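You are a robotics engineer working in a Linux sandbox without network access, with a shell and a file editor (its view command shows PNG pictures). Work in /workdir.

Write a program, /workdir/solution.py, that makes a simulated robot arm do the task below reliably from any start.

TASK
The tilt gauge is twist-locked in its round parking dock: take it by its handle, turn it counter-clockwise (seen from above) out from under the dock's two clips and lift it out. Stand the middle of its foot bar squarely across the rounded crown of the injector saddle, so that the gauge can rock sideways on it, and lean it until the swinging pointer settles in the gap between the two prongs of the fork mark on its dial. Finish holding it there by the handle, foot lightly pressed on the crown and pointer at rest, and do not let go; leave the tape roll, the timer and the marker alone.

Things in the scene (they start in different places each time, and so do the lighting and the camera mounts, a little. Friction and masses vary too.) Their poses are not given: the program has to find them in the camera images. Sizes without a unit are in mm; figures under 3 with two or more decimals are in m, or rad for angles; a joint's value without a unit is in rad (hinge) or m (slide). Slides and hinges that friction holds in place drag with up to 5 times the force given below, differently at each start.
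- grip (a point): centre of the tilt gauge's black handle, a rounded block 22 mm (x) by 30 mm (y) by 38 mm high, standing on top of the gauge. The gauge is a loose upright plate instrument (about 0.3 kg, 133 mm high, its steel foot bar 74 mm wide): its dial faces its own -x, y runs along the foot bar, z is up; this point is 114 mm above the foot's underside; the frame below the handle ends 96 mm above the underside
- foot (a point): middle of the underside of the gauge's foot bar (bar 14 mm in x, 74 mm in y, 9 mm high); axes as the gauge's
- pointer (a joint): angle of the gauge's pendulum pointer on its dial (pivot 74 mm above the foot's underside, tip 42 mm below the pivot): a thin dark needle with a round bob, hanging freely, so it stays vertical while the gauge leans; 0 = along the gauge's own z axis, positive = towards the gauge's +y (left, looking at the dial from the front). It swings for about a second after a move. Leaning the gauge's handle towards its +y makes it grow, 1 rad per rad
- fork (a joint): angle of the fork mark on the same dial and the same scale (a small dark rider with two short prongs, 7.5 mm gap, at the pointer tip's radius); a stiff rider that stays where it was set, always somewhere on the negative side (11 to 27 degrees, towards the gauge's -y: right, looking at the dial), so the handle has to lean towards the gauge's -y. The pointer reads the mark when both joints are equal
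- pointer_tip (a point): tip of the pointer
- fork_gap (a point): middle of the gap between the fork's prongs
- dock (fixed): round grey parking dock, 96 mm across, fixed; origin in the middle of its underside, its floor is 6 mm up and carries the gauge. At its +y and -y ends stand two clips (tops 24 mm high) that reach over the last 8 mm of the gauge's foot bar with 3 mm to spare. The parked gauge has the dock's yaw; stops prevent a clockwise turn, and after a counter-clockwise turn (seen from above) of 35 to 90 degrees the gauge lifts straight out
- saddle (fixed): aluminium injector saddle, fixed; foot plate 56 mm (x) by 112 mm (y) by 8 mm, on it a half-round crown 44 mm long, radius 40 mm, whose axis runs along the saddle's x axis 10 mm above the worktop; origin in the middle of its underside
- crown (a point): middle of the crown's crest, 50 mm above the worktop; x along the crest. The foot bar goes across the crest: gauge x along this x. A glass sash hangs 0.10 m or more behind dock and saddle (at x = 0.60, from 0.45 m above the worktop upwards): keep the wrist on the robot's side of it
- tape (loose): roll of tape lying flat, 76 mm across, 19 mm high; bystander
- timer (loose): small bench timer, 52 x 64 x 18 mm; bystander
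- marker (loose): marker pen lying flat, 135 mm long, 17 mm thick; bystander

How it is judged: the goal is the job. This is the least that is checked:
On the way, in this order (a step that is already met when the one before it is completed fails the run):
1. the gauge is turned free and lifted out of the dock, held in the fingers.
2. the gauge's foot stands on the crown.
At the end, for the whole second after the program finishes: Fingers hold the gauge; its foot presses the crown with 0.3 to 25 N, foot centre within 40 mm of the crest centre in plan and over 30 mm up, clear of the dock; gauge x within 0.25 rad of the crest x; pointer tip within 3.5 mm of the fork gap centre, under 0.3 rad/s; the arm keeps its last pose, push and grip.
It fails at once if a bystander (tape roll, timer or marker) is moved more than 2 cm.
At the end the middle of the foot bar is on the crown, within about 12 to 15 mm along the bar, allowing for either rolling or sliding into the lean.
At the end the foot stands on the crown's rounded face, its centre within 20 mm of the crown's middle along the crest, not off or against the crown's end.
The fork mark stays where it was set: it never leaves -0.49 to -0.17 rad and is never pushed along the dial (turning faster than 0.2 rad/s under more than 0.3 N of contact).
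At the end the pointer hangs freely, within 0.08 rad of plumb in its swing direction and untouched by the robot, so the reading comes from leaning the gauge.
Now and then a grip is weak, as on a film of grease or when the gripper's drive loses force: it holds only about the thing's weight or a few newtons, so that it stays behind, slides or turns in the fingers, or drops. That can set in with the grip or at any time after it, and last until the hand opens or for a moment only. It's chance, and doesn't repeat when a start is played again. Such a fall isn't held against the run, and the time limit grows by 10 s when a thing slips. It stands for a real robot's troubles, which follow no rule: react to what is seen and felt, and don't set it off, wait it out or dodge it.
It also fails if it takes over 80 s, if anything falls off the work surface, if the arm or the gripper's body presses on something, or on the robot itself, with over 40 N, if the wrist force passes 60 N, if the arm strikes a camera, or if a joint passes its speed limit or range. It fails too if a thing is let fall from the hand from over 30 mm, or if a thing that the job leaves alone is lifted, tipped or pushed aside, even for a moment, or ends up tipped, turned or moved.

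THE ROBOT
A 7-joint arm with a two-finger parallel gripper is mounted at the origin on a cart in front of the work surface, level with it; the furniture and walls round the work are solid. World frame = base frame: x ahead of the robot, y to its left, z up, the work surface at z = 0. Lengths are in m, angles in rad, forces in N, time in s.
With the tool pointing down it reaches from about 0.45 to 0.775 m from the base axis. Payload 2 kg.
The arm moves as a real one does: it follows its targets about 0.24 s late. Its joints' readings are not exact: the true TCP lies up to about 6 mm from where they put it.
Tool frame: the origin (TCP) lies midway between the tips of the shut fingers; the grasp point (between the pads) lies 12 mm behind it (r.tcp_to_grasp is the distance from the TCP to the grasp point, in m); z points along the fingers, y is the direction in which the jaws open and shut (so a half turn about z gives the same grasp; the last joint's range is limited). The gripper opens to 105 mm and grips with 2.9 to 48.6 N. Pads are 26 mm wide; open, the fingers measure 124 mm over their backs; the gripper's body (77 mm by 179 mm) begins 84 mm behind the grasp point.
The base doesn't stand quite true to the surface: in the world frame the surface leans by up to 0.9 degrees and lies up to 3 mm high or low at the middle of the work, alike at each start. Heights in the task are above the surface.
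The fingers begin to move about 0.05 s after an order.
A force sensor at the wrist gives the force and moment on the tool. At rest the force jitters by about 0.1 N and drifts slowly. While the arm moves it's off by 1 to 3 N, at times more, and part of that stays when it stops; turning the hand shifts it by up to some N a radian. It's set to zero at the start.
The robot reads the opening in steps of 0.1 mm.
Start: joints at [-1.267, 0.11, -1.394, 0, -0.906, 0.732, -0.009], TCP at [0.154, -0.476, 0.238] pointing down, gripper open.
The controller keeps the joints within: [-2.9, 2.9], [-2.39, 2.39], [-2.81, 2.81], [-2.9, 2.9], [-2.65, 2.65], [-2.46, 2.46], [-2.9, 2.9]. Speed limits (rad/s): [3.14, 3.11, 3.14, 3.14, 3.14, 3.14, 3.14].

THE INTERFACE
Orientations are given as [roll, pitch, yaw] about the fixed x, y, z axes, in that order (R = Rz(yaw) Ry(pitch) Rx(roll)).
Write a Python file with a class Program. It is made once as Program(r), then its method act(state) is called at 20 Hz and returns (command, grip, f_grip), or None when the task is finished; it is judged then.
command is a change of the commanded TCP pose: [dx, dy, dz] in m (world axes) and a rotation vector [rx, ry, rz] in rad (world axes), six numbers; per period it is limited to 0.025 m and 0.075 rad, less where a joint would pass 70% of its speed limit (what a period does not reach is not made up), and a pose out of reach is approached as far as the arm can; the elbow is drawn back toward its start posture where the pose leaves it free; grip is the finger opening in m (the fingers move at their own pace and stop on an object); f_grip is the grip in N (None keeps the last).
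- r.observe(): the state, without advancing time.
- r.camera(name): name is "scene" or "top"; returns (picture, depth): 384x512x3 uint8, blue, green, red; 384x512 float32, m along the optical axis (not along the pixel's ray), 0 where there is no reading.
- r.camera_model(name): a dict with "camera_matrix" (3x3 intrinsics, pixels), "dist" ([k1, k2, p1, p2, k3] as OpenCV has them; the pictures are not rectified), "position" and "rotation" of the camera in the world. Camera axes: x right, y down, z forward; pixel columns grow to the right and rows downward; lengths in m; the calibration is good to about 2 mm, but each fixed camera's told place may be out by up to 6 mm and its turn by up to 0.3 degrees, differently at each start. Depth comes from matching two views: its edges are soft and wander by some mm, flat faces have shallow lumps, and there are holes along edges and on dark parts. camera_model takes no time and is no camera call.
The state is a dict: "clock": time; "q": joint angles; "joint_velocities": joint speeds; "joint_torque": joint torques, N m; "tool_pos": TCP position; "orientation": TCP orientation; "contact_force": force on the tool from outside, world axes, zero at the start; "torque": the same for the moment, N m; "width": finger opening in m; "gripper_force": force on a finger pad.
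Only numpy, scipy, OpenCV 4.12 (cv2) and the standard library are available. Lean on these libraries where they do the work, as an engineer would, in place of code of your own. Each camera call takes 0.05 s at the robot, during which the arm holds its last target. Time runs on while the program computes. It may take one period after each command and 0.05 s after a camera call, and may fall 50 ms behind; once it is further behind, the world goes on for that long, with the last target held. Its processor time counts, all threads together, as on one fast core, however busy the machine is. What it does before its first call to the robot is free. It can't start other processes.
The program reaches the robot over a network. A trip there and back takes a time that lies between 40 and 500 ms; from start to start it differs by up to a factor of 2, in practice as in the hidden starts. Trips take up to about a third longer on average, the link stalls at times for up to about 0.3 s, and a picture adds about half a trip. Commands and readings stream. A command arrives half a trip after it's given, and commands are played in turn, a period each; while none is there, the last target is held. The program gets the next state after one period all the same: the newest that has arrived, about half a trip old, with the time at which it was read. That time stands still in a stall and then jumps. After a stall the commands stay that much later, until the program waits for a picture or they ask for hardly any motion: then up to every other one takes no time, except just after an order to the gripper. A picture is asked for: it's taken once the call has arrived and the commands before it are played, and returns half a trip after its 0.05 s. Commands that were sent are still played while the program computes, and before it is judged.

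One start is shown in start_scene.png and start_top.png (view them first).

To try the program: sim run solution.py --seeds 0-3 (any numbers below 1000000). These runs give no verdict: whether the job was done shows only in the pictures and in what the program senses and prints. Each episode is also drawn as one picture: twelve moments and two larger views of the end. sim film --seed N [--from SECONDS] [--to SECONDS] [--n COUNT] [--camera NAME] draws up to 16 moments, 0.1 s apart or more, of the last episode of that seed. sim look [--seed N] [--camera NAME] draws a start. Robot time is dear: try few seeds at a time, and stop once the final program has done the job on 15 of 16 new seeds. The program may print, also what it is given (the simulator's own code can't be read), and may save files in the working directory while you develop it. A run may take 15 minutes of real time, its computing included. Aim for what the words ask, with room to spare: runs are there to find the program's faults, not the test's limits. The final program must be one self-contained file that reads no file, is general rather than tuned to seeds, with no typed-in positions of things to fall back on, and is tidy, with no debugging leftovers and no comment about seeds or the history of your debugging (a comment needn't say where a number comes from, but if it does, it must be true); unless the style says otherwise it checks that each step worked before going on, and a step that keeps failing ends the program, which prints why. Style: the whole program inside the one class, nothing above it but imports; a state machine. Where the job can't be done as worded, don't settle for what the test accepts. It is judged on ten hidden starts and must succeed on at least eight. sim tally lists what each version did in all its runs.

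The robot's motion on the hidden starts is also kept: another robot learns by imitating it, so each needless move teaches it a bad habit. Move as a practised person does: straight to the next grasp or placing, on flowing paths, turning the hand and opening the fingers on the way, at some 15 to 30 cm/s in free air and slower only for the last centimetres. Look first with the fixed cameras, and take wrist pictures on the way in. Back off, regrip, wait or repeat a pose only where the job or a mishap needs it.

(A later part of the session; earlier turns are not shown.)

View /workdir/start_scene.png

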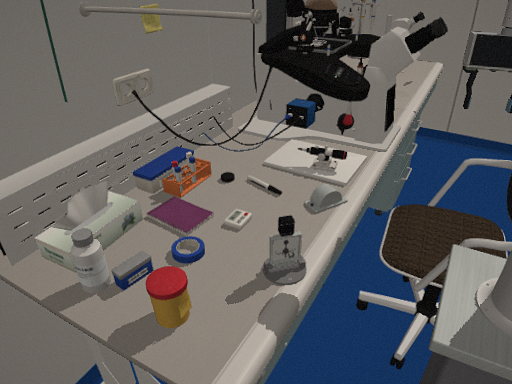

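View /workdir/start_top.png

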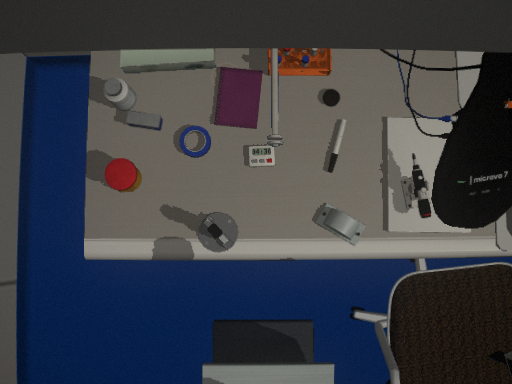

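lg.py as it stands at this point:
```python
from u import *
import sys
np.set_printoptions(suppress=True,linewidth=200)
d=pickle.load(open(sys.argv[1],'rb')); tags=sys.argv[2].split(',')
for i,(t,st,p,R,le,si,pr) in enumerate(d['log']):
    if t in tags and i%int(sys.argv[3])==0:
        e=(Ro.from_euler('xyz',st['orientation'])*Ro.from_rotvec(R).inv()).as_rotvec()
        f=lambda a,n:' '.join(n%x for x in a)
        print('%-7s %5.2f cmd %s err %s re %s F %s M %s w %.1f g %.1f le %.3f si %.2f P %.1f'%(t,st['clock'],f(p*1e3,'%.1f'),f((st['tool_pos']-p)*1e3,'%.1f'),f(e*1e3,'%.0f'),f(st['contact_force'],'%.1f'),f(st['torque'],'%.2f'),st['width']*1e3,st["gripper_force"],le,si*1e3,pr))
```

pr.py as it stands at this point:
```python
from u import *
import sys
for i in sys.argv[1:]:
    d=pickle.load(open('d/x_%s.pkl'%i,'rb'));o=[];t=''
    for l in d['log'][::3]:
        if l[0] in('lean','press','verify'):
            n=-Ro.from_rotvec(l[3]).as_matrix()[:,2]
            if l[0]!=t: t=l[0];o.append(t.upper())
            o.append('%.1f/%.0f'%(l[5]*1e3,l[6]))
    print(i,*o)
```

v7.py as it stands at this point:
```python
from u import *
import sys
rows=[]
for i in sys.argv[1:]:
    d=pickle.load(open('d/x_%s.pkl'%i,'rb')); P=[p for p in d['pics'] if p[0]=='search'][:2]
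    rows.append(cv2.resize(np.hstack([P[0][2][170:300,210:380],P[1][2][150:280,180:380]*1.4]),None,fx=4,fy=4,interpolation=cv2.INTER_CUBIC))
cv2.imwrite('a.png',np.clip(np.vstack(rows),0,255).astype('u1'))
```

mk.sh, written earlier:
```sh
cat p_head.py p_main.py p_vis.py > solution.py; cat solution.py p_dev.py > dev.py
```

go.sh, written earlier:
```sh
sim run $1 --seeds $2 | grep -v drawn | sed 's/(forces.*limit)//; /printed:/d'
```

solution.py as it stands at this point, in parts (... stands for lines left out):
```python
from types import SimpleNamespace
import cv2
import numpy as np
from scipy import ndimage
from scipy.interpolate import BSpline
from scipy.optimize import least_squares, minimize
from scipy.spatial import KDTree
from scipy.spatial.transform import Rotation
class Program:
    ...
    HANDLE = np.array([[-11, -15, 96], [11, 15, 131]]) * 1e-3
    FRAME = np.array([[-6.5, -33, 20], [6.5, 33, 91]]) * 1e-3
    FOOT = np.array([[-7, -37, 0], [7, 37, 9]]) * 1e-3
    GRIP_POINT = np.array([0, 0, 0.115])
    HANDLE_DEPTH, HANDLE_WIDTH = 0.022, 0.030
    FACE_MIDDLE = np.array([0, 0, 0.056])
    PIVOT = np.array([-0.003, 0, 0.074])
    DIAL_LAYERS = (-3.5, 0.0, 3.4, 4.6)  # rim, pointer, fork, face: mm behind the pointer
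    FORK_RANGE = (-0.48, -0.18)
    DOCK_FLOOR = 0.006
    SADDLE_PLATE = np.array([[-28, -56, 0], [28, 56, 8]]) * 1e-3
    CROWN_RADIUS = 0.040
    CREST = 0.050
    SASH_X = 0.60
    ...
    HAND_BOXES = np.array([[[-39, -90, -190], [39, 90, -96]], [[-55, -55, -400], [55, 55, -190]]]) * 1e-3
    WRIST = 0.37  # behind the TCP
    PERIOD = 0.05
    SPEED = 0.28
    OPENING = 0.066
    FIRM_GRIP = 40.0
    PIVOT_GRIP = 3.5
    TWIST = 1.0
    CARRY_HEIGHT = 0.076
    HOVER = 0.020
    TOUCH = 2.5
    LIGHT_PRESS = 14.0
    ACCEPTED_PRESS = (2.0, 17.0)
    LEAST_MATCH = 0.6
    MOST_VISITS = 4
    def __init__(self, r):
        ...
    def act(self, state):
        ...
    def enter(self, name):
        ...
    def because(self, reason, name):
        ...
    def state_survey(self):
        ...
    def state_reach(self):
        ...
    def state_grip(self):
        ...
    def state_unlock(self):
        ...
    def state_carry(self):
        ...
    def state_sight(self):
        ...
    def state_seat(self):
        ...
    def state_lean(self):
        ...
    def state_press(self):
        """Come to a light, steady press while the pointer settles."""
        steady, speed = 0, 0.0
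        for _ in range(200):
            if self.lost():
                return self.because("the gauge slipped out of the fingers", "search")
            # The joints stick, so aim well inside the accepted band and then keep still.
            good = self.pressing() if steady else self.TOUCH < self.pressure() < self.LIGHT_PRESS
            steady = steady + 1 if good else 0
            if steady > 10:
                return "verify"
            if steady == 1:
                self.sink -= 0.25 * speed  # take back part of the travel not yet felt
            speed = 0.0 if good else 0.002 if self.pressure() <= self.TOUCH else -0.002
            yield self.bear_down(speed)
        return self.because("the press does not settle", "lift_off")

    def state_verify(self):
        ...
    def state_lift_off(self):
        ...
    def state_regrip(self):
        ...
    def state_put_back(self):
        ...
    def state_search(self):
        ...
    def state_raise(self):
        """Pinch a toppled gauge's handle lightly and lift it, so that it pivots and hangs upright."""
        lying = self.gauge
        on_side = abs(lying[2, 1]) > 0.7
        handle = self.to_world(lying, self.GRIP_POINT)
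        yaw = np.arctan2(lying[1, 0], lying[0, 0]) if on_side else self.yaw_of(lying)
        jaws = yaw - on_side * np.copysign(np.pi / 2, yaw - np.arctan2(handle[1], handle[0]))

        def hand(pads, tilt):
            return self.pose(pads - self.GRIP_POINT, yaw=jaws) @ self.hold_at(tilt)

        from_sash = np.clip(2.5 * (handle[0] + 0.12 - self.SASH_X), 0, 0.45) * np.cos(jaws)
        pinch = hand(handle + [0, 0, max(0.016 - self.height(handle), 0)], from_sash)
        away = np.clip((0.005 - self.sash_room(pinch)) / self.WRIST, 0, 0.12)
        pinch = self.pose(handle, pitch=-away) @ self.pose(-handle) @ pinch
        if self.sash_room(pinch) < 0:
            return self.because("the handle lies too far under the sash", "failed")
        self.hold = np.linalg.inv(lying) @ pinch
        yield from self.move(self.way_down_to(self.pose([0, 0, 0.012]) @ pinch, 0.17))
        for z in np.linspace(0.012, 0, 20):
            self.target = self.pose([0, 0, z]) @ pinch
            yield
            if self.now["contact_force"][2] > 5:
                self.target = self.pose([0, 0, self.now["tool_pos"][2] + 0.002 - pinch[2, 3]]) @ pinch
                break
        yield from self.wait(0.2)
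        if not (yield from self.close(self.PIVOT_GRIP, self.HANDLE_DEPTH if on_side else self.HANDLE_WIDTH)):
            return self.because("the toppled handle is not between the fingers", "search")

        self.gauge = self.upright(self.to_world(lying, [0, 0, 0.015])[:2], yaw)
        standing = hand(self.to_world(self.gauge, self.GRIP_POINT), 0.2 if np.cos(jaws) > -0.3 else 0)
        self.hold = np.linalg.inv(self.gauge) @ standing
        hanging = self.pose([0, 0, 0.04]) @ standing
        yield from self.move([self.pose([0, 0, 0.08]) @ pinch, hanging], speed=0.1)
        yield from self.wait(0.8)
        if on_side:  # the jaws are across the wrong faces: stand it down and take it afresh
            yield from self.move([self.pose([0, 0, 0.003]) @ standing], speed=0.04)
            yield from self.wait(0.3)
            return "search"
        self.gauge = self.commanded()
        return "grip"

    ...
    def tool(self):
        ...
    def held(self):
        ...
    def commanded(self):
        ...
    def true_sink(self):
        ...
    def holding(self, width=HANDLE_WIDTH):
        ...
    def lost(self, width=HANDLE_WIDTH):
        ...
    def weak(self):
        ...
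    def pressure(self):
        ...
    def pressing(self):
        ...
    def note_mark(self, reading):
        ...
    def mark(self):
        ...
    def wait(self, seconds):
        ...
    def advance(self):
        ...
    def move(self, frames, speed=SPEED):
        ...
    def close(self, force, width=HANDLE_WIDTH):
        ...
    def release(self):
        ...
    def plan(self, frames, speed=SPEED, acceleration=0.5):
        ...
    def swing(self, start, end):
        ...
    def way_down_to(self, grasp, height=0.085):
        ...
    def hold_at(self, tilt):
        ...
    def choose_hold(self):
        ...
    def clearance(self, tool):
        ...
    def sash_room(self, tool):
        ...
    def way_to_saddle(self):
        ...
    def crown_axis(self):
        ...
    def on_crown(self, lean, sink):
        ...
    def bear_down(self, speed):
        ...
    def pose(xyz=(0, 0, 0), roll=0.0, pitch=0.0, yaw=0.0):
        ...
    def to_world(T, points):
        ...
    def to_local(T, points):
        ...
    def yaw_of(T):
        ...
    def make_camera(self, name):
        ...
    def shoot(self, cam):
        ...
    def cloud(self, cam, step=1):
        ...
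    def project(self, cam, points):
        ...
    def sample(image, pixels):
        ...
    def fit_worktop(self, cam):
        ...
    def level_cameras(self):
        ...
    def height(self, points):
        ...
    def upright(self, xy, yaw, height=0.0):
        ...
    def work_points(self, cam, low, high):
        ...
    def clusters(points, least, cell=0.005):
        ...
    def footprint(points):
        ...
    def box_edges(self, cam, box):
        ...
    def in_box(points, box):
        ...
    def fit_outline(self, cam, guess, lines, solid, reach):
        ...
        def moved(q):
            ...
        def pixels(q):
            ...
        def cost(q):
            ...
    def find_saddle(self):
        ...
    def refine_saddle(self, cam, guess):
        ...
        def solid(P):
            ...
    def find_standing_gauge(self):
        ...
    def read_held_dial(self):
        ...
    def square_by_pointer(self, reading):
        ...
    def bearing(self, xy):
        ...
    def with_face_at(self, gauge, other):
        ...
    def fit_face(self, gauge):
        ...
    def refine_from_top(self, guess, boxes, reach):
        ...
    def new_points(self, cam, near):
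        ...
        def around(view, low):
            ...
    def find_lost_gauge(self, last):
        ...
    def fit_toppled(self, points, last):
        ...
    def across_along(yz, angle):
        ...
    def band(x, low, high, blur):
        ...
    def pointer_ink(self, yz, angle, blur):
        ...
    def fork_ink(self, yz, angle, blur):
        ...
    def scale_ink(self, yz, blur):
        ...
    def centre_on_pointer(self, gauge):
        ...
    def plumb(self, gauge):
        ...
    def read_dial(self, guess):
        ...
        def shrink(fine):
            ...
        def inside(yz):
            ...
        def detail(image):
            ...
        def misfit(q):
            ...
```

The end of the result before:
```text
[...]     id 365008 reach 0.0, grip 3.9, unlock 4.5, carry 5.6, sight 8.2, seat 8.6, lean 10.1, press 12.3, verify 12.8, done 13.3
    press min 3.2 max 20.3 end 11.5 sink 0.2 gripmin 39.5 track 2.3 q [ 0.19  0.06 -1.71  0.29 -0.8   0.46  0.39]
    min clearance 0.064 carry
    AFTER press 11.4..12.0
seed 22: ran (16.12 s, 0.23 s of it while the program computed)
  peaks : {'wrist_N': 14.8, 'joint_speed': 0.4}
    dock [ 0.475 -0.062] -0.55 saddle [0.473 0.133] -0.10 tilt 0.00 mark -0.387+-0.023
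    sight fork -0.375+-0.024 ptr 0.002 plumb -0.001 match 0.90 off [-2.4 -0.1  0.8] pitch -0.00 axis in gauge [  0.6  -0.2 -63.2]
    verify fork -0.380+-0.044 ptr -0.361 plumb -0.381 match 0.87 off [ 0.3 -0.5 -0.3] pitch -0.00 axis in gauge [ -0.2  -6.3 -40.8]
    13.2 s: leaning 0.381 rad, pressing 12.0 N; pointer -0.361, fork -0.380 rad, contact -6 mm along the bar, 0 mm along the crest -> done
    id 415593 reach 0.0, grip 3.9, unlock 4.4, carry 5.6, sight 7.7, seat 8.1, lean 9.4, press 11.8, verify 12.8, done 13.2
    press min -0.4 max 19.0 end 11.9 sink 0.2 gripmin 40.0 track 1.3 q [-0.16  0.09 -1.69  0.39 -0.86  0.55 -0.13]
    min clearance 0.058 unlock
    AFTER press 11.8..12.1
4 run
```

```bash
cd /workdir; python3 lg.py d/x_874661.pkl raise 4 | sed -n 14,30p | cut -c1-120; python3 pr.py 998330 33166 415593; python3 v7.py 874661
```

View /workdir/a.png

```text
raise   14.12 cmd 548.3 -91.3 10.3 err -0.4 0.3 12.6 re -0 1 -0 F 0.3 -0.1 -0.4 M 0.03 0.04 0.00 w 66.0 g 0.0 le 0.000 s
raise   14.32 cmd 548.3 -91.3 7.8 err 0.4 0.0 9.1 re -1 -1 0 F -0.1 -0.0 0.1 M 0.04 0.02 -0.00 w 66.0 g 0.0 le 0.000 si 
raise   14.53 cmd 548.3 -91.3 5.2 err 0.4 -0.0 8.3 re -1 -1 0 F 0.3 -0.0 0.0 M 0.03 0.02 0.00 w 66.0 g 0.0 le 0.000 si 0
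raise   14.72 cmd 548.3 -91.3 3.3 err 0.2 -0.0 7.3 re -1 -1 0 F 0.0 0.7 0.3 M 0.02 0.03 0.02 w 66.0 g 0.0 le 0.000 si 0.
raise   14.93 cmd 548.3 -91.3 3.3 err 0.1 -0.0 4.7 re -1 -0 0 F -0.1 0.4 0.0 M 0.02 0.03 0.01 w 66.0 g 0.0 le 0.000 si 0
raise   15.12 cmd 548.3 -91.3 3.3 err 0.2 -0.1 3.6 re -2 -0 0 F -1.7 1.7 16.1 M 0.07 0.96 -0.07 w 66.0 g 8.0 le 0.000 si
raise   15.32 cmd 548.3 -91.3 3.3 err -0.3 -0.3 3.2 re -2 1 0 F -7.9 2.7 22.9 M 0.19 2.54 -0.20 w 64.5 g 11.3 le 0.000 s
raise   15.53 cmd 548.3 -91.3 3.3 err -0.3 -0.4 3.2 re -2 1 0 F -8.5 2.4 24.3 M 0.13 2.67 -0.21 w 64.4 g 12.1 le 0.000 s
raise   15.72 cmd 548.3 -91.3 3.3 err -0.3 -0.4 3.2 re -2 1 0 F -8.6 2.2 24.4 M 0.13 2.67 -0.21 w 64.4 g 12.1 le 0.000 s
raise   15.93 cmd 548.3 -91.3 3.3 err -0.3 -0.4 3.2 re -2 1 0 F -8.6 2.5 24.2 M 0.13 2.66 -0.21 w 64.4 g 12.1 le 0.000 s
raise   16.12 cmd 548.3 -91.3 3.3 err -0.3 -0.4 3.2 re -2 1 0 F -8.4 2.5 24.2 M 0.13 2.67 -0.21 w 64.4 g 12.1 le 0.000 s
raise   16.32 cmd 548.3 -91.3 3.3 err -0.3 -0.4 3.2 re -2 1 0 F -8.5 2.3 24.4 M 0.14 2.67 -0.20 w 64.4 g 12.1 le 0.000 s
raise   16.52 cmd 548.3 -91.3 3.3 err -0.3 -0.4 3.2 re -2 1 0 F -8.6 2.4 24.4 M 0.13 2.67 -0.21 w 64.4 g 12.1 le 0.000 s
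raise   16.73 cmd 548.3 -91.3 3.3 err -0.3 -0.4 3.2 re -2 1 0 F -8.5 2.4 24.4 M 0.13 2.67 -0.20 w 64.4 g 12.1 le 0.000 s
raise   20.79 cmd 369.2 -308.2 238.3 err -6.2 -6.3 2.9 re -1 -1 17 F -0.3 0.3 0.4 M -0.01 -0.01 0.01 w 66.0 g 0.0 le 0.0
raise   20.99 cmd 387.9 -290.0 233.3 err -25.0 -24.5 7.9 re 2 4 69 F -0.4 0.1 0.1 M -0.01 -0.02 0.01 w 66.0 g 0.0 le 0.0
raise   21.19 cmd 418.3 -259.1 225.0 err -55.5 -55.2 15.9 re 8 11 146 F -0.4 -0.6 0.3 M -0.02 0.03 0.00 w 66.0 g 0.0 le 
998330 LEAN -0.9/5 -0.9/13 -0.9/15 -1.0/19 -1.0/18 -1.0/16 -1.0/14 -1.0/13 -1.0/11 -1.0/10 -1.0/10 -1.0/9 -1.0/8 -1.0/7 -0.9/3 -0.5/-0 -0.1/-0 PRESS 0.3/0 0.6/0 0.9/-0 1.2/0 1.5/-0 1.8/0 2.1/-0 2.4/-0 2.0/9 2.0/14 2.0/16 VERIFY 2.0/16
33166 LEAN -1.0/3 -0.9/10 -0.9/12 -0.9/14 -0.9/17 -0.9/17 -0.9/17 -0.9/16 -1.0/17 -1.1/17 -1.2/14 -1.1/1 -0.6/-0 -0.2/0 0.3/-0 0.7/1 1.2/0 PRESS 1.6/0 1.9/0 2.2/0 2.5/2 2.2/3 2.2/5 2.2/8 2.2/9
415593 LEAN -1.8/4 -1.8/11 -1.8/13 -1.8/19 -1.8/18 -1.8/17 -1.9/18 -1.9/16 -2.0/17 -2.2/16 -2.3/13 -2.2/3 -1.8/-0 -1.3/-0 -0.9/-0 -0.4/-0 PRESS -0.1/-0 0.2/0 0.5/2 0.2/3 0.2/6 0.2/8 0.2/8
```

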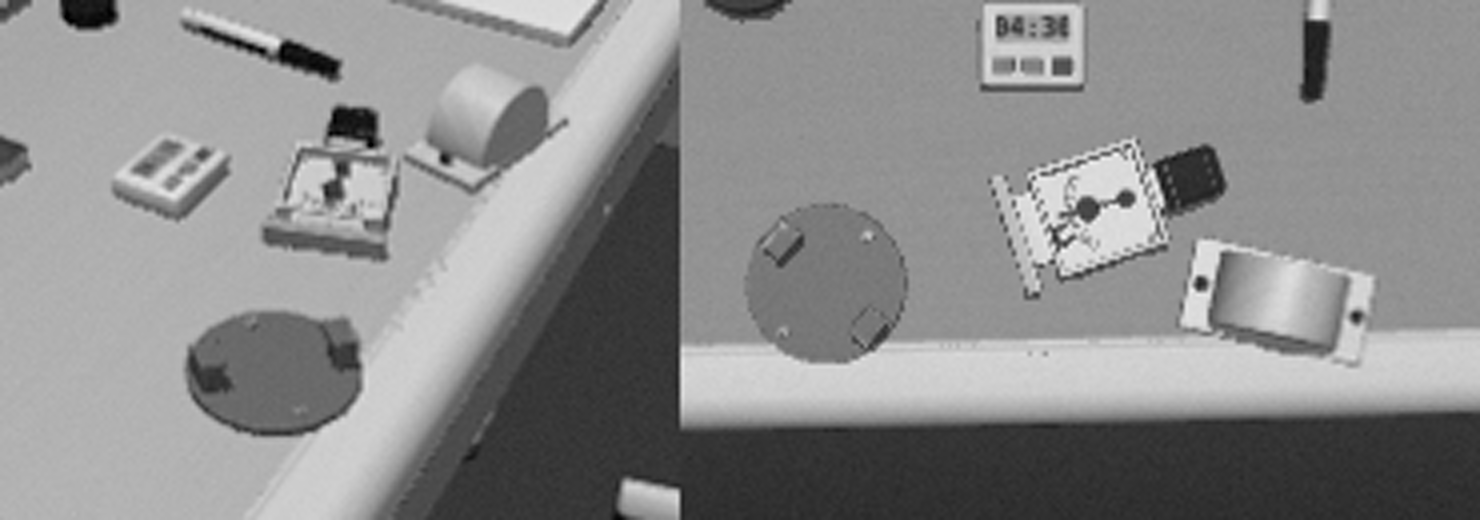

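```bash
cd /workdir; python3 - <<'E'
s=open('p_main.py').read()
s=s.replace("        for z in np.linspace(0.012, 0, 20):","        for z in np.linspace(0.012, -0.009, 35).clip(0):")
s=s.replace('''[2] > 5:
                self.target = self.pose([0, 0, self.now["tool_pos"][2] + 0.002 - pinch[2, 3]]) @ pinch
                break
        yield from self.wait(0.2)
''','''[2] > 5:  # fingertips on the worktop: lift them just clear
                self.target = self.pose([0, 0, self.now["tool_pos"][2] + 0.003 - pinch[2, 3]]) @ pinch
                yield from self.wait(0.4)
                break
''')
s=s.replace("        self.hold = np.linalg.inv(lying) @ pinch\n","        width = self.HANDLE_DEPTH if on_side else self.HANDLE_WIDTH\n        self.hold, self.opening = np.linalg.inv(lying) @ pinch, width + 0.022\n").replace("self.close(self.PIVOT_GRIP, self.HANDLE_DEPTH if on_side else self.HANDLE_WIDTH)","self.close(self.PIVOT_GRIP, width)")
s=s.replace("0.25 * speed","0.35 * speed")
open('p_main.py','w').write(s)
E
sh mk.sh; (cat dev.py; cat <<'E'
Dev=Program
class Program(Dev):
    def mark(s): return -0.475
    def state_verify(s):
        s.shoot(s.scene); yield; s.read_held_dial(); return 'done'
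E
) > inj_lean.py; sh go.sh inj_drop.py 17; sh go.sh inj_lean.py 10; cp $(ls -t pics/film_*_10.png | head -1) a.png; cat solution.py | head -330
```

View /workdir/a.png

```text
seed 17: ran (29.92 s, 0.34 s of it while the program computed)
  peaks : {'wrist_N': 12.11, 'joint_speed': 0.48}
    dock [0.487 0.13 ] -0.73 saddle [ 0.473 -0.14 ] -0.23 tilt 0.00 mark -0.199+-0.013
    8.2 s: the gauge slipped out of the fingers -> search
    lost at [0.488 0.033 0.083] 0.01 found (array([0.514, 0.019, 0.004]), array([ 0.29, -0.96,  0.04]), array([ 0.96,  0.28, -0.02]))
    10.4 s: the gauge has toppled -> raise
    sight fork -0.264+-0.027 ptr -0.103 plumb 0.001 match 0.88 off [21.   4.2 -6.6] pitch -0.13 axis in gauge [-28.2  -4.  -51.6]
    verify fork -0.206+-0.043 ptr -0.218 plumb -0.192 match 0.94 off [ 0.4 -4.5 -1.7] pitch 0.00 axis in gauge [ -1.6   1.6 -38. ]
    26.8 s: leaning 0.194 rad, pressing 10.0 N; pointer -0.218, fork -0.206 rad, contact 2 mm along the bar, 1 mm along the crest -> done
    id 874661 reach 0.0, grip 5.0, unlock 5.6, carry 6.7, search 8.2, raise 10.4, grip 18.9, unlock 19.2, carry 19.4, sight 21.4, seat 22.0, lean 23.9, press 25.7, verify 26.2, done 26.8
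    press min 1.3 max 13.8 end 10.1 sink 2.1 gripmin 12.5 track 2.0 q [-0.57 -0.   -1.72  0.26 -0.83  0.49 -0.37]
    min clearance 0.021 raise
    AFTER press 9.9..10.3
1 run
seed 10: ran (17.68 s, 0.23 s of it while the program computed)
  peaks : {'wrist_N': 21.67, 'joint_speed': 0.54}
    dock [0.49  0.137] -0.87 saddle [ 0.478 -0.174] -0.10 tilt 0.40 mark -0.267+-0.010
    sight fork -0.273+-0.026 ptr 0.004 plumb 0.000 match 0.93 off [ 1.5  0.8 -1.6] pitch 0.00 axis in gauge [ -2.9  -0.8 -60.4]
    verify fork -0.203+-0.060 ptr -0.411 plumb -0.471 match 0.91 off [ 0.3 -4.2 -1.4] pitch 0.00 axis in gauge [ -3.6  -0.7 -40.3]
    id 555284 reach 0.0, grip 4.8, unlock 5.3, carry 6.4, sight 8.9, seat 9.3, lean 11.2, press 13.9, verify 14.4, done 14.7
    press min 3.6 max 15.3 end 9.9 sink -0.6 gripmin 39.7 track 3.8 q [-0.93  0.2  -1.68  0.62 -0.81  0.56 -0.88]
    min clearance 0.027 lean
    AFTER press 9.1..9.4
1 run
from types import SimpleNamespace

import cv2
import numpy as np
from scipy import ndimage
from scipy.interpolate import BSpline
from scipy.optimize import least_squares, minimize
from scipy.spatial import KDTree
from scipy.spatial.transform import Rotation


class Program:
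    """Unlock the tilt gauge, stand it on the saddle's crown and lean it to its fork mark.

    A state machine: each state_* method is a generator that yields once per control period
    and returns the name of the next state. Frames are 4x4 matrices; the gauge's frame has
    its origin under the middle of the foot bar.
    """

    # Gauge, dock and saddle (m, rad); boxes are (low corner, high corner).
    HANDLE = np.array([[-11, -15, 96], [11, 15, 131]]) * 1e-3
    FRAME = np.array([[-6.5, -33, 20], [6.5, 33, 91]]) * 1e-3
    FOOT = np.array([[-7, -37, 0], [7, 37, 9]]) * 1e-3
    GRIP_POINT = np.array([0, 0, 0.115])
    HANDLE_DEPTH, HANDLE_WIDTH = 0.022, 0.030
    FACE_MIDDLE = np.array([0, 0, 0.056])
    PIVOT = np.array([-0.003, 0, 0.074])
    DIAL_LAYERS = (-3.5, 0.0, 3.4, 4.6)  # rim, pointer, fork, face: mm behind the pointer
    FORK_RANGE = (-0.48, -0.18)
    DOCK_FLOOR = 0.006
    SADDLE_PLATE = np.array([[-28, -56, 0], [28, 56, 8]]) * 1e-3
    CROWN_RADIUS = 0.040
    CREST = 0.050
    SASH_X = 0.60

    # Gripper body and wrist in the tool frame.
    HAND_BOXES = np.array([[[-39, -90, -190], [39, 90, -96]], [[-55, -55, -400], [55, 55, -190]]]) * 1e-3
    WRIST = 0.37  # behind the TCP

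    PERIOD = 0.05
    SPEED = 0.28
    OPENING = 0.066
    FIRM_GRIP = 40.0
    PIVOT_GRIP = 3.5
    TWIST = 1.0
    CARRY_HEIGHT = 0.076
    HOVER = 0.020
    TOUCH = 2.5
    LIGHT_PRESS = 14.0
    ACCEPTED_PRESS = (2.0, 17.0)
    LEAST_MATCH = 0.6
    MOST_VISITS = 4

    def __init__(self, r):
        self.r = r
        self.scene, self.top = self.make_camera("scene"), self.make_camera("top")
        self.now = None           # newest robot state
        self.target = None        # commanded TCP frame
        self.opening = 0.105
        self.squeeze = self.FIRM_GRIP
        self.pad_forces = []      # the last few readings
        self.path = []            # TCP frames still to be commanded
        self.worktop = None
        self.dock = None          # the parked gauge's frame
        self.saddle = None
        self.first_views = []     # the cameras with their pictures of the untouched scene
        self.obstacles = None
        self.gauge = None         # where the gauge stands to be picked up
        self.hold = None          # TCP frame in the gauge's frame
        self.marks = []           # readings of the fork: (angle, standard error)
        self.free_force = None    # wrist force with the gauge hanging free
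        self.lean = 0.0
        self.sink = 0.0           # how far the foot is commanded into the crown
        self.visits = {}
        self.running = self.state_survey()

    def act(self, state):
        self.now = state
        self.pad_forces = self.pad_forces[-1:] + [state["gripper_force"]]
        if self.target is None:
            self.target = self.tool()
        before = self.target
        while True:
            try:
                next(self.running)
                break
            except StopIteration as finished:
                if not self.enter(finished.value):
                    return None
        turn = Rotation.from_matrix(self.target[:3, :3] @ before[:3, :3].T).as_rotvec()
        return np.r_[self.target[:3, 3] - before[:3, 3], turn], self.opening, self.squeeze

    def enter(self, name):
        """Switch to a state; False when the program is over."""
        if name in ("done", "failed"):
            return False
        self.visits[name] = self.visits.get(name, 0) + 1
        if self.visits[name] > self.MOST_VISITS:
            return self.enter(self.because(f"step '{name}' has been tried {self.MOST_VISITS} times", "failed"))
        self.running = getattr(self, "state_" + name)()
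        return True

    def because(self, reason, name):
        print(f"{self.now['clock']:.1f} s: {reason} -> {name}")
        return name

    # ----------------------------------------------------------------- states

    def state_survey(self):
        """Find worktop, gauge and saddle in both cameras, and read the fork mark."""
        self.shoot(self.scene)
        self.shoot(self.top)
        self.level_cameras()
        reading, saddle = self.find_standing_gauge(), self.find_saddle()
        if reading is None or saddle is None:
            yield
            return self.because("gauge or saddle not found", "survey")

        # The cameras' places are each a little out: split their disagreement about the gauge.
        from_top = self.refine_from_top(reading.gauge, (self.FRAME, self.HANDLE), 18)
        half = (from_top[:3, 3] - reading.gauge[:3, 3]) / 2
        self.scene.T, self.top.T = self.pose(half) @ self.scene.T, self.pose(-half) @ self.top.T
        self.gauge = self.upright((from_top[:3, 3] - half)[:2], self.yaw_of(from_top), self.DOCK_FLOOR)
        self.note_mark(self.read_dial(self.gauge) or reading)

        from_top = self.refine_saddle(self.top, self.pose(-half) @ saddle)
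        from_side = self.refine_saddle(self.scene, from_top)
        self.saddle = self.upright(from_side[:2, 3], (self.yaw_of(from_top) + self.yaw_of(from_side)) / 2)

        P = self.cloud(self.scene, 2)
        self.obstacles = P[(P[:, 2] > 0.16) & (np.linalg.norm(P[:, :2] - self.saddle[:2, 3], axis=1) < 0.3)]
        self.first_views = [SimpleNamespace(**vars(cam)) for cam in (self.scene, self.top)]
        self.dock, self.hold = self.gauge, self.choose_hold()
        return "reach"

    def state_reach(self):
        """Swing over to the handle and come down on it along the fingers."""
        self.plan(self.way_down_to(self.gauge @ self.hold))
        self.opening = self.OPENING
        while self.path:
            yield self.advance()
            if np.linalg.norm(self.now["contact_force"]) > 20:
                return self.because("touched something on the way to the handle", "search")
        yield from self.wait(0.15)
        return "grip"

    def state_grip(self):
        if not (yield from self.close(self.FIRM_GRIP)):
            return self.because("the handle is not between the fingers", "search")
        return "unlock"

    def state_unlock(self):
        """Turn the foot out from under the clips and lift; the same path goes on to the saddle."""
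        twist = 0.0
        if np.linalg.norm(self.gauge[:2, 3] - self.dock[:2, 3]) < 0.015:
            twist = np.clip(self.yaw_of(self.dock) + self.TWIST - self.yaw_of(self.gauge), 0, self.TWIST)
        clear = max(self.CARRY_HEIGHT - self.height(self.gauge[:3, 3]), 0.04)
        steps = ((0.001, 0.5), (0.0015, 0.85), (0.002, 1), (0.03, 1), (clear, 1))
        out = [self.gauge @ self.pose([0, 0, z], yaw=twist * share) @ self.hold for z, share in steps]
        self.plan(out + self.way_to_saddle())
        while self.to_local(self.gauge, self.commanded()[:3, 3])[2] < 0.003:
            if self.lost():
                return self.because("the handle slipped out of the fingers", "search")
            if np.linalg.norm(self.now["contact_force"]) > 35:
                return self.because("the gauge jams in the dock", "search")
            if self.weak():
                return self.because("the grip has gone weak", "regrip")
            yield self.advance()
        return "carry"

    def state_carry(self):
        """Follow the planned path to just above the crown, minding the grip."""
        while self.path:
            yield self.advance()
            if self.lost():
                return self.because("the gauge slipped out of the fingers", "search")
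            over_dock = np.linalg.norm(self.commanded()[:2, 3] - self.dock[:2, 3]) < 0.08
            if self.weak() and self.holding() and over_dock:
                return self.because("the grip has gone weak", "put_back")
        yield from self.wait(0.4)
        return "sight"

    def state_sight(self):
        """Just above the crown: see how the gauge sits in the fingers, and read the mark again."""
        self.shoot(self.scene)
        yield
        if self.lost():
            return self.because("the gauge slipped out of the fingers", "search")
        reading = self.read_held_dial()
        if reading is None:
            return self.because("the dial is not seen above the saddle", "put_back")
        reading = self.square_by_pointer(reading)
        self.note_mark(reading)

        # The jaws centre the gauge, so an offset along them is the camera's and holds for the saddle too.
        shift = self.pose(-self.to_local(self.held(), reading.gauge[:3, 3])[1] * reading.gauge[:3, 1])
        for view in (self.scene, self.top, *self.first_views):
            view.T = shift @ view.T
        self.saddle = shift @ self.saddle
        self.hold = np.linalg.inv(shift @ reading.gauge) @ self.tool()
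        if self.sash_room(self.on_crown(0, 0) @ self.hold) < 0:
            return self.because("the gauge has swung so far that righting it would hit the sash", "failed")
        pads = self.to_world(self.hold, [0, 0, -abs(self.r.tcp_to_grasp)])
        if np.linalg.norm(pads - self.GRIP_POINT) > 0.015 and not self.weak():
            return self.because("the gauge has slid in the fingers", "put_back")
        self.free_force = self.now["contact_force"]
        return "seat"

    def state_seat(self):
        """Lower the middle of the foot onto the crest until the wrist feels it."""
        self.lean, self.sink = 0.0, -0.002
        yield from self.move([self.on_crown(0, self.sink) @ self.hold])
        while self.pressure() < self.TOUCH or self.true_sink() < -0.006:
            if self.lost():
                return self.because("the gauge slipped out of the fingers", "search")
            if self.sink > 0.018:
                return self.because("the foot does not meet the crown", "lift_off")
            yield self.bear_down(0.005)
        self.sink = min(self.sink, self.true_sink() - 0.0003)  # take back what the arm still lags
        return "lean"

    def state_lean(self):
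        """Rock over to the mark with the foot kept on the crown, and let the arm catch up."""
        start, change = self.lean, -self.mark() - self.lean
        duration = 0.5 + 3.0 * abs(change)
        for t in np.arange(self.PERIOD, duration + 0.8, self.PERIOD):
            s = min(t / duration, 1)
            self.lean = start + change * s * s * (3 - 2 * s)
            heavy = 19 - 8 * s * s  # the force peaks by itself as the lean begins
            yield self.bear_down(np.interp(self.pressure(), [1, 5, heavy, heavy + 12], [0.003, 0, 0, -0.004]))
            if self.lost():
                return self.because("the gauge slipped out of the fingers", "search")
        return "press"

    def state_press(self):
        """Come to a light, steady press while the pointer settles."""
        steady, speed = 0, 0.0
        for _ in range(200):
            if self.lost():
                return self.because("the gauge slipped out of the fingers", "search")
            # The joints stick, so aim well inside the accepted band and then keep still.
            good = self.pressing() if steady else self.TOUCH < self.pressure() < self.LIGHT_PRESS
            steady = steady + 1 if good else 0
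            if steady > 10:
                return "verify"
            if steady == 1:
                self.sink -= 0.35 * speed  # take back part of the travel not yet felt
            speed = 0.0 if good else 0.002 if self.pressure() <= self.TOUCH else -0.002
            yield self.bear_down(speed)
        return self.because("the press does not settle", "lift_off")

    def state_verify(self):
        """Check grip, press, the foot's place and the pointer before finishing."""
        self.shoot(self.scene)
        yield
        reading = self.read_held_dial()
        yield
        if self.lost():
            return self.because("the gauge slipped out of the fingers", "search")
        if reading:
            self.note_mark(reading)
            along_crest = self.to_local(self.saddle, reading.gauge[:3, 3])[0]
            along_bar = self.to_local(reading.gauge, self.crown_axis()[:3, 3])[1]
            if abs(along_crest) > 0.012 or not -0.014 < along_bar < 0.007:
                return self.because("the foot is off the middle of the crown", "lift_off")
            if abs(self.lean + self.mark()) > 0.02:
                return self.because("the pointer is beside the mark", "lean")
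            if abs(reading.pointer - reading.fork) > 0.02 + 1.5 * reading.error:
                return self.because("the pointer has not settled in the fork", "press")
            seen = (f"pointer {reading.pointer:.3f}, fork {reading.fork:.3f} rad, "
                    f"contact {along_bar * 1e3:.0f} mm along the bar, {along_crest * 1e3:.0f} mm along the crest")
        elif abs(self.yaw_of(self.saddle) - self.bearing(self.saddle[:2, 3])) < 1.1:
            return self.because("the dial is not where it should be", "lift_off")
        else:
            seen = "dial edge-on to the camera, so the lean rests on the earlier readings"
        if not (self.holding() and self.pressing()):
            return self.because("the grip or the press has changed", "press")
        return self.because(f"leaning {self.lean:.3f} rad, pressing {self.pressure():.1f} N; {seen}", "done")

    # -------------------------------------------------------- recovery states

    def state_lift_off(self):
        """Take the gauge off the crown to seat it afresh."""
        self.plan([self.on_crown(self.lean, -0.015) @ self.hold, self.way_to_saddle()[-1]])
        yield self.advance()
        return "carry"

    def state_regrip(self):
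        """Open the fingers around the standing gauge and centre them on its handle."""
        yield from self.wait(0.4)
        standing = self.commanded()
        self.gauge = self.upright(standing[:2, 3], self.yaw_of(standing), self.height(self.gauge[:3, 3]))
        yield from self.release()
        self.hold = self.choose_hold()
        yield from self.move([self.gauge @ self.hold])
        yield from self.wait(0.15)
        return "grip"

    def state_put_back(self):
        """Stand a badly held gauge on the dock's floor, turned clear of the clips."""
        yield from self.wait(0.5)  # the arm lags: only once it has stopped is it known that the gauge came along
        self.gauge = self.dock @ self.pose(yaw=self.TWIST)
        here = self.to_local(self.gauge, self.commanded()[:3, 3])
        level = min(here[2], 0.025)
        self.plan([self.gauge @ self.pose([0, 0, z]) @ self.hold for z in (here[2], level)])
        while self.path or (level > -0.008 and self.now["contact_force"][2] < 1.0):
            if self.path:
                self.advance()
            else:
                level -= 0.012 * self.PERIOD
                self.target = self.gauge @ self.pose([0, 0, level]) @ self.hold
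            yield
            if self.lost():
                return self.because("the gauge slipped out of the fingers", "search")
        level = np.clip(self.to_local(self.gauge, self.held()[:3, 3])[2], level, level + 0.008)
        self.target = self.gauge @ self.pose([0, 0, level]) @ self.hold
        return "regrip"

    def state_search(self):
        """Move the empty hand out of both cameras' way and find the gauge again."""
        last = self.held()
        yield from self.release()
        angle = np.arctan2(last[1, 3], last[0, 3]) - 0.75
        aside = self.pose([0.48 * np.cos(angle), 0.48 * np.sin(angle), 0.24], pitch=np.pi, yaw=angle)
        raised = self.target @ self.pose([0, 0, min(self.target[2, 3] - 0.23, -0.01)])
        yield from self.move([raised, *self.swing(raised, aside), aside])
        yield from self.wait(0.2)
        self.shoot(self.scene)
        self.shoot(self.top)
        self.gauge = self.find_lost_gauge(last)
```

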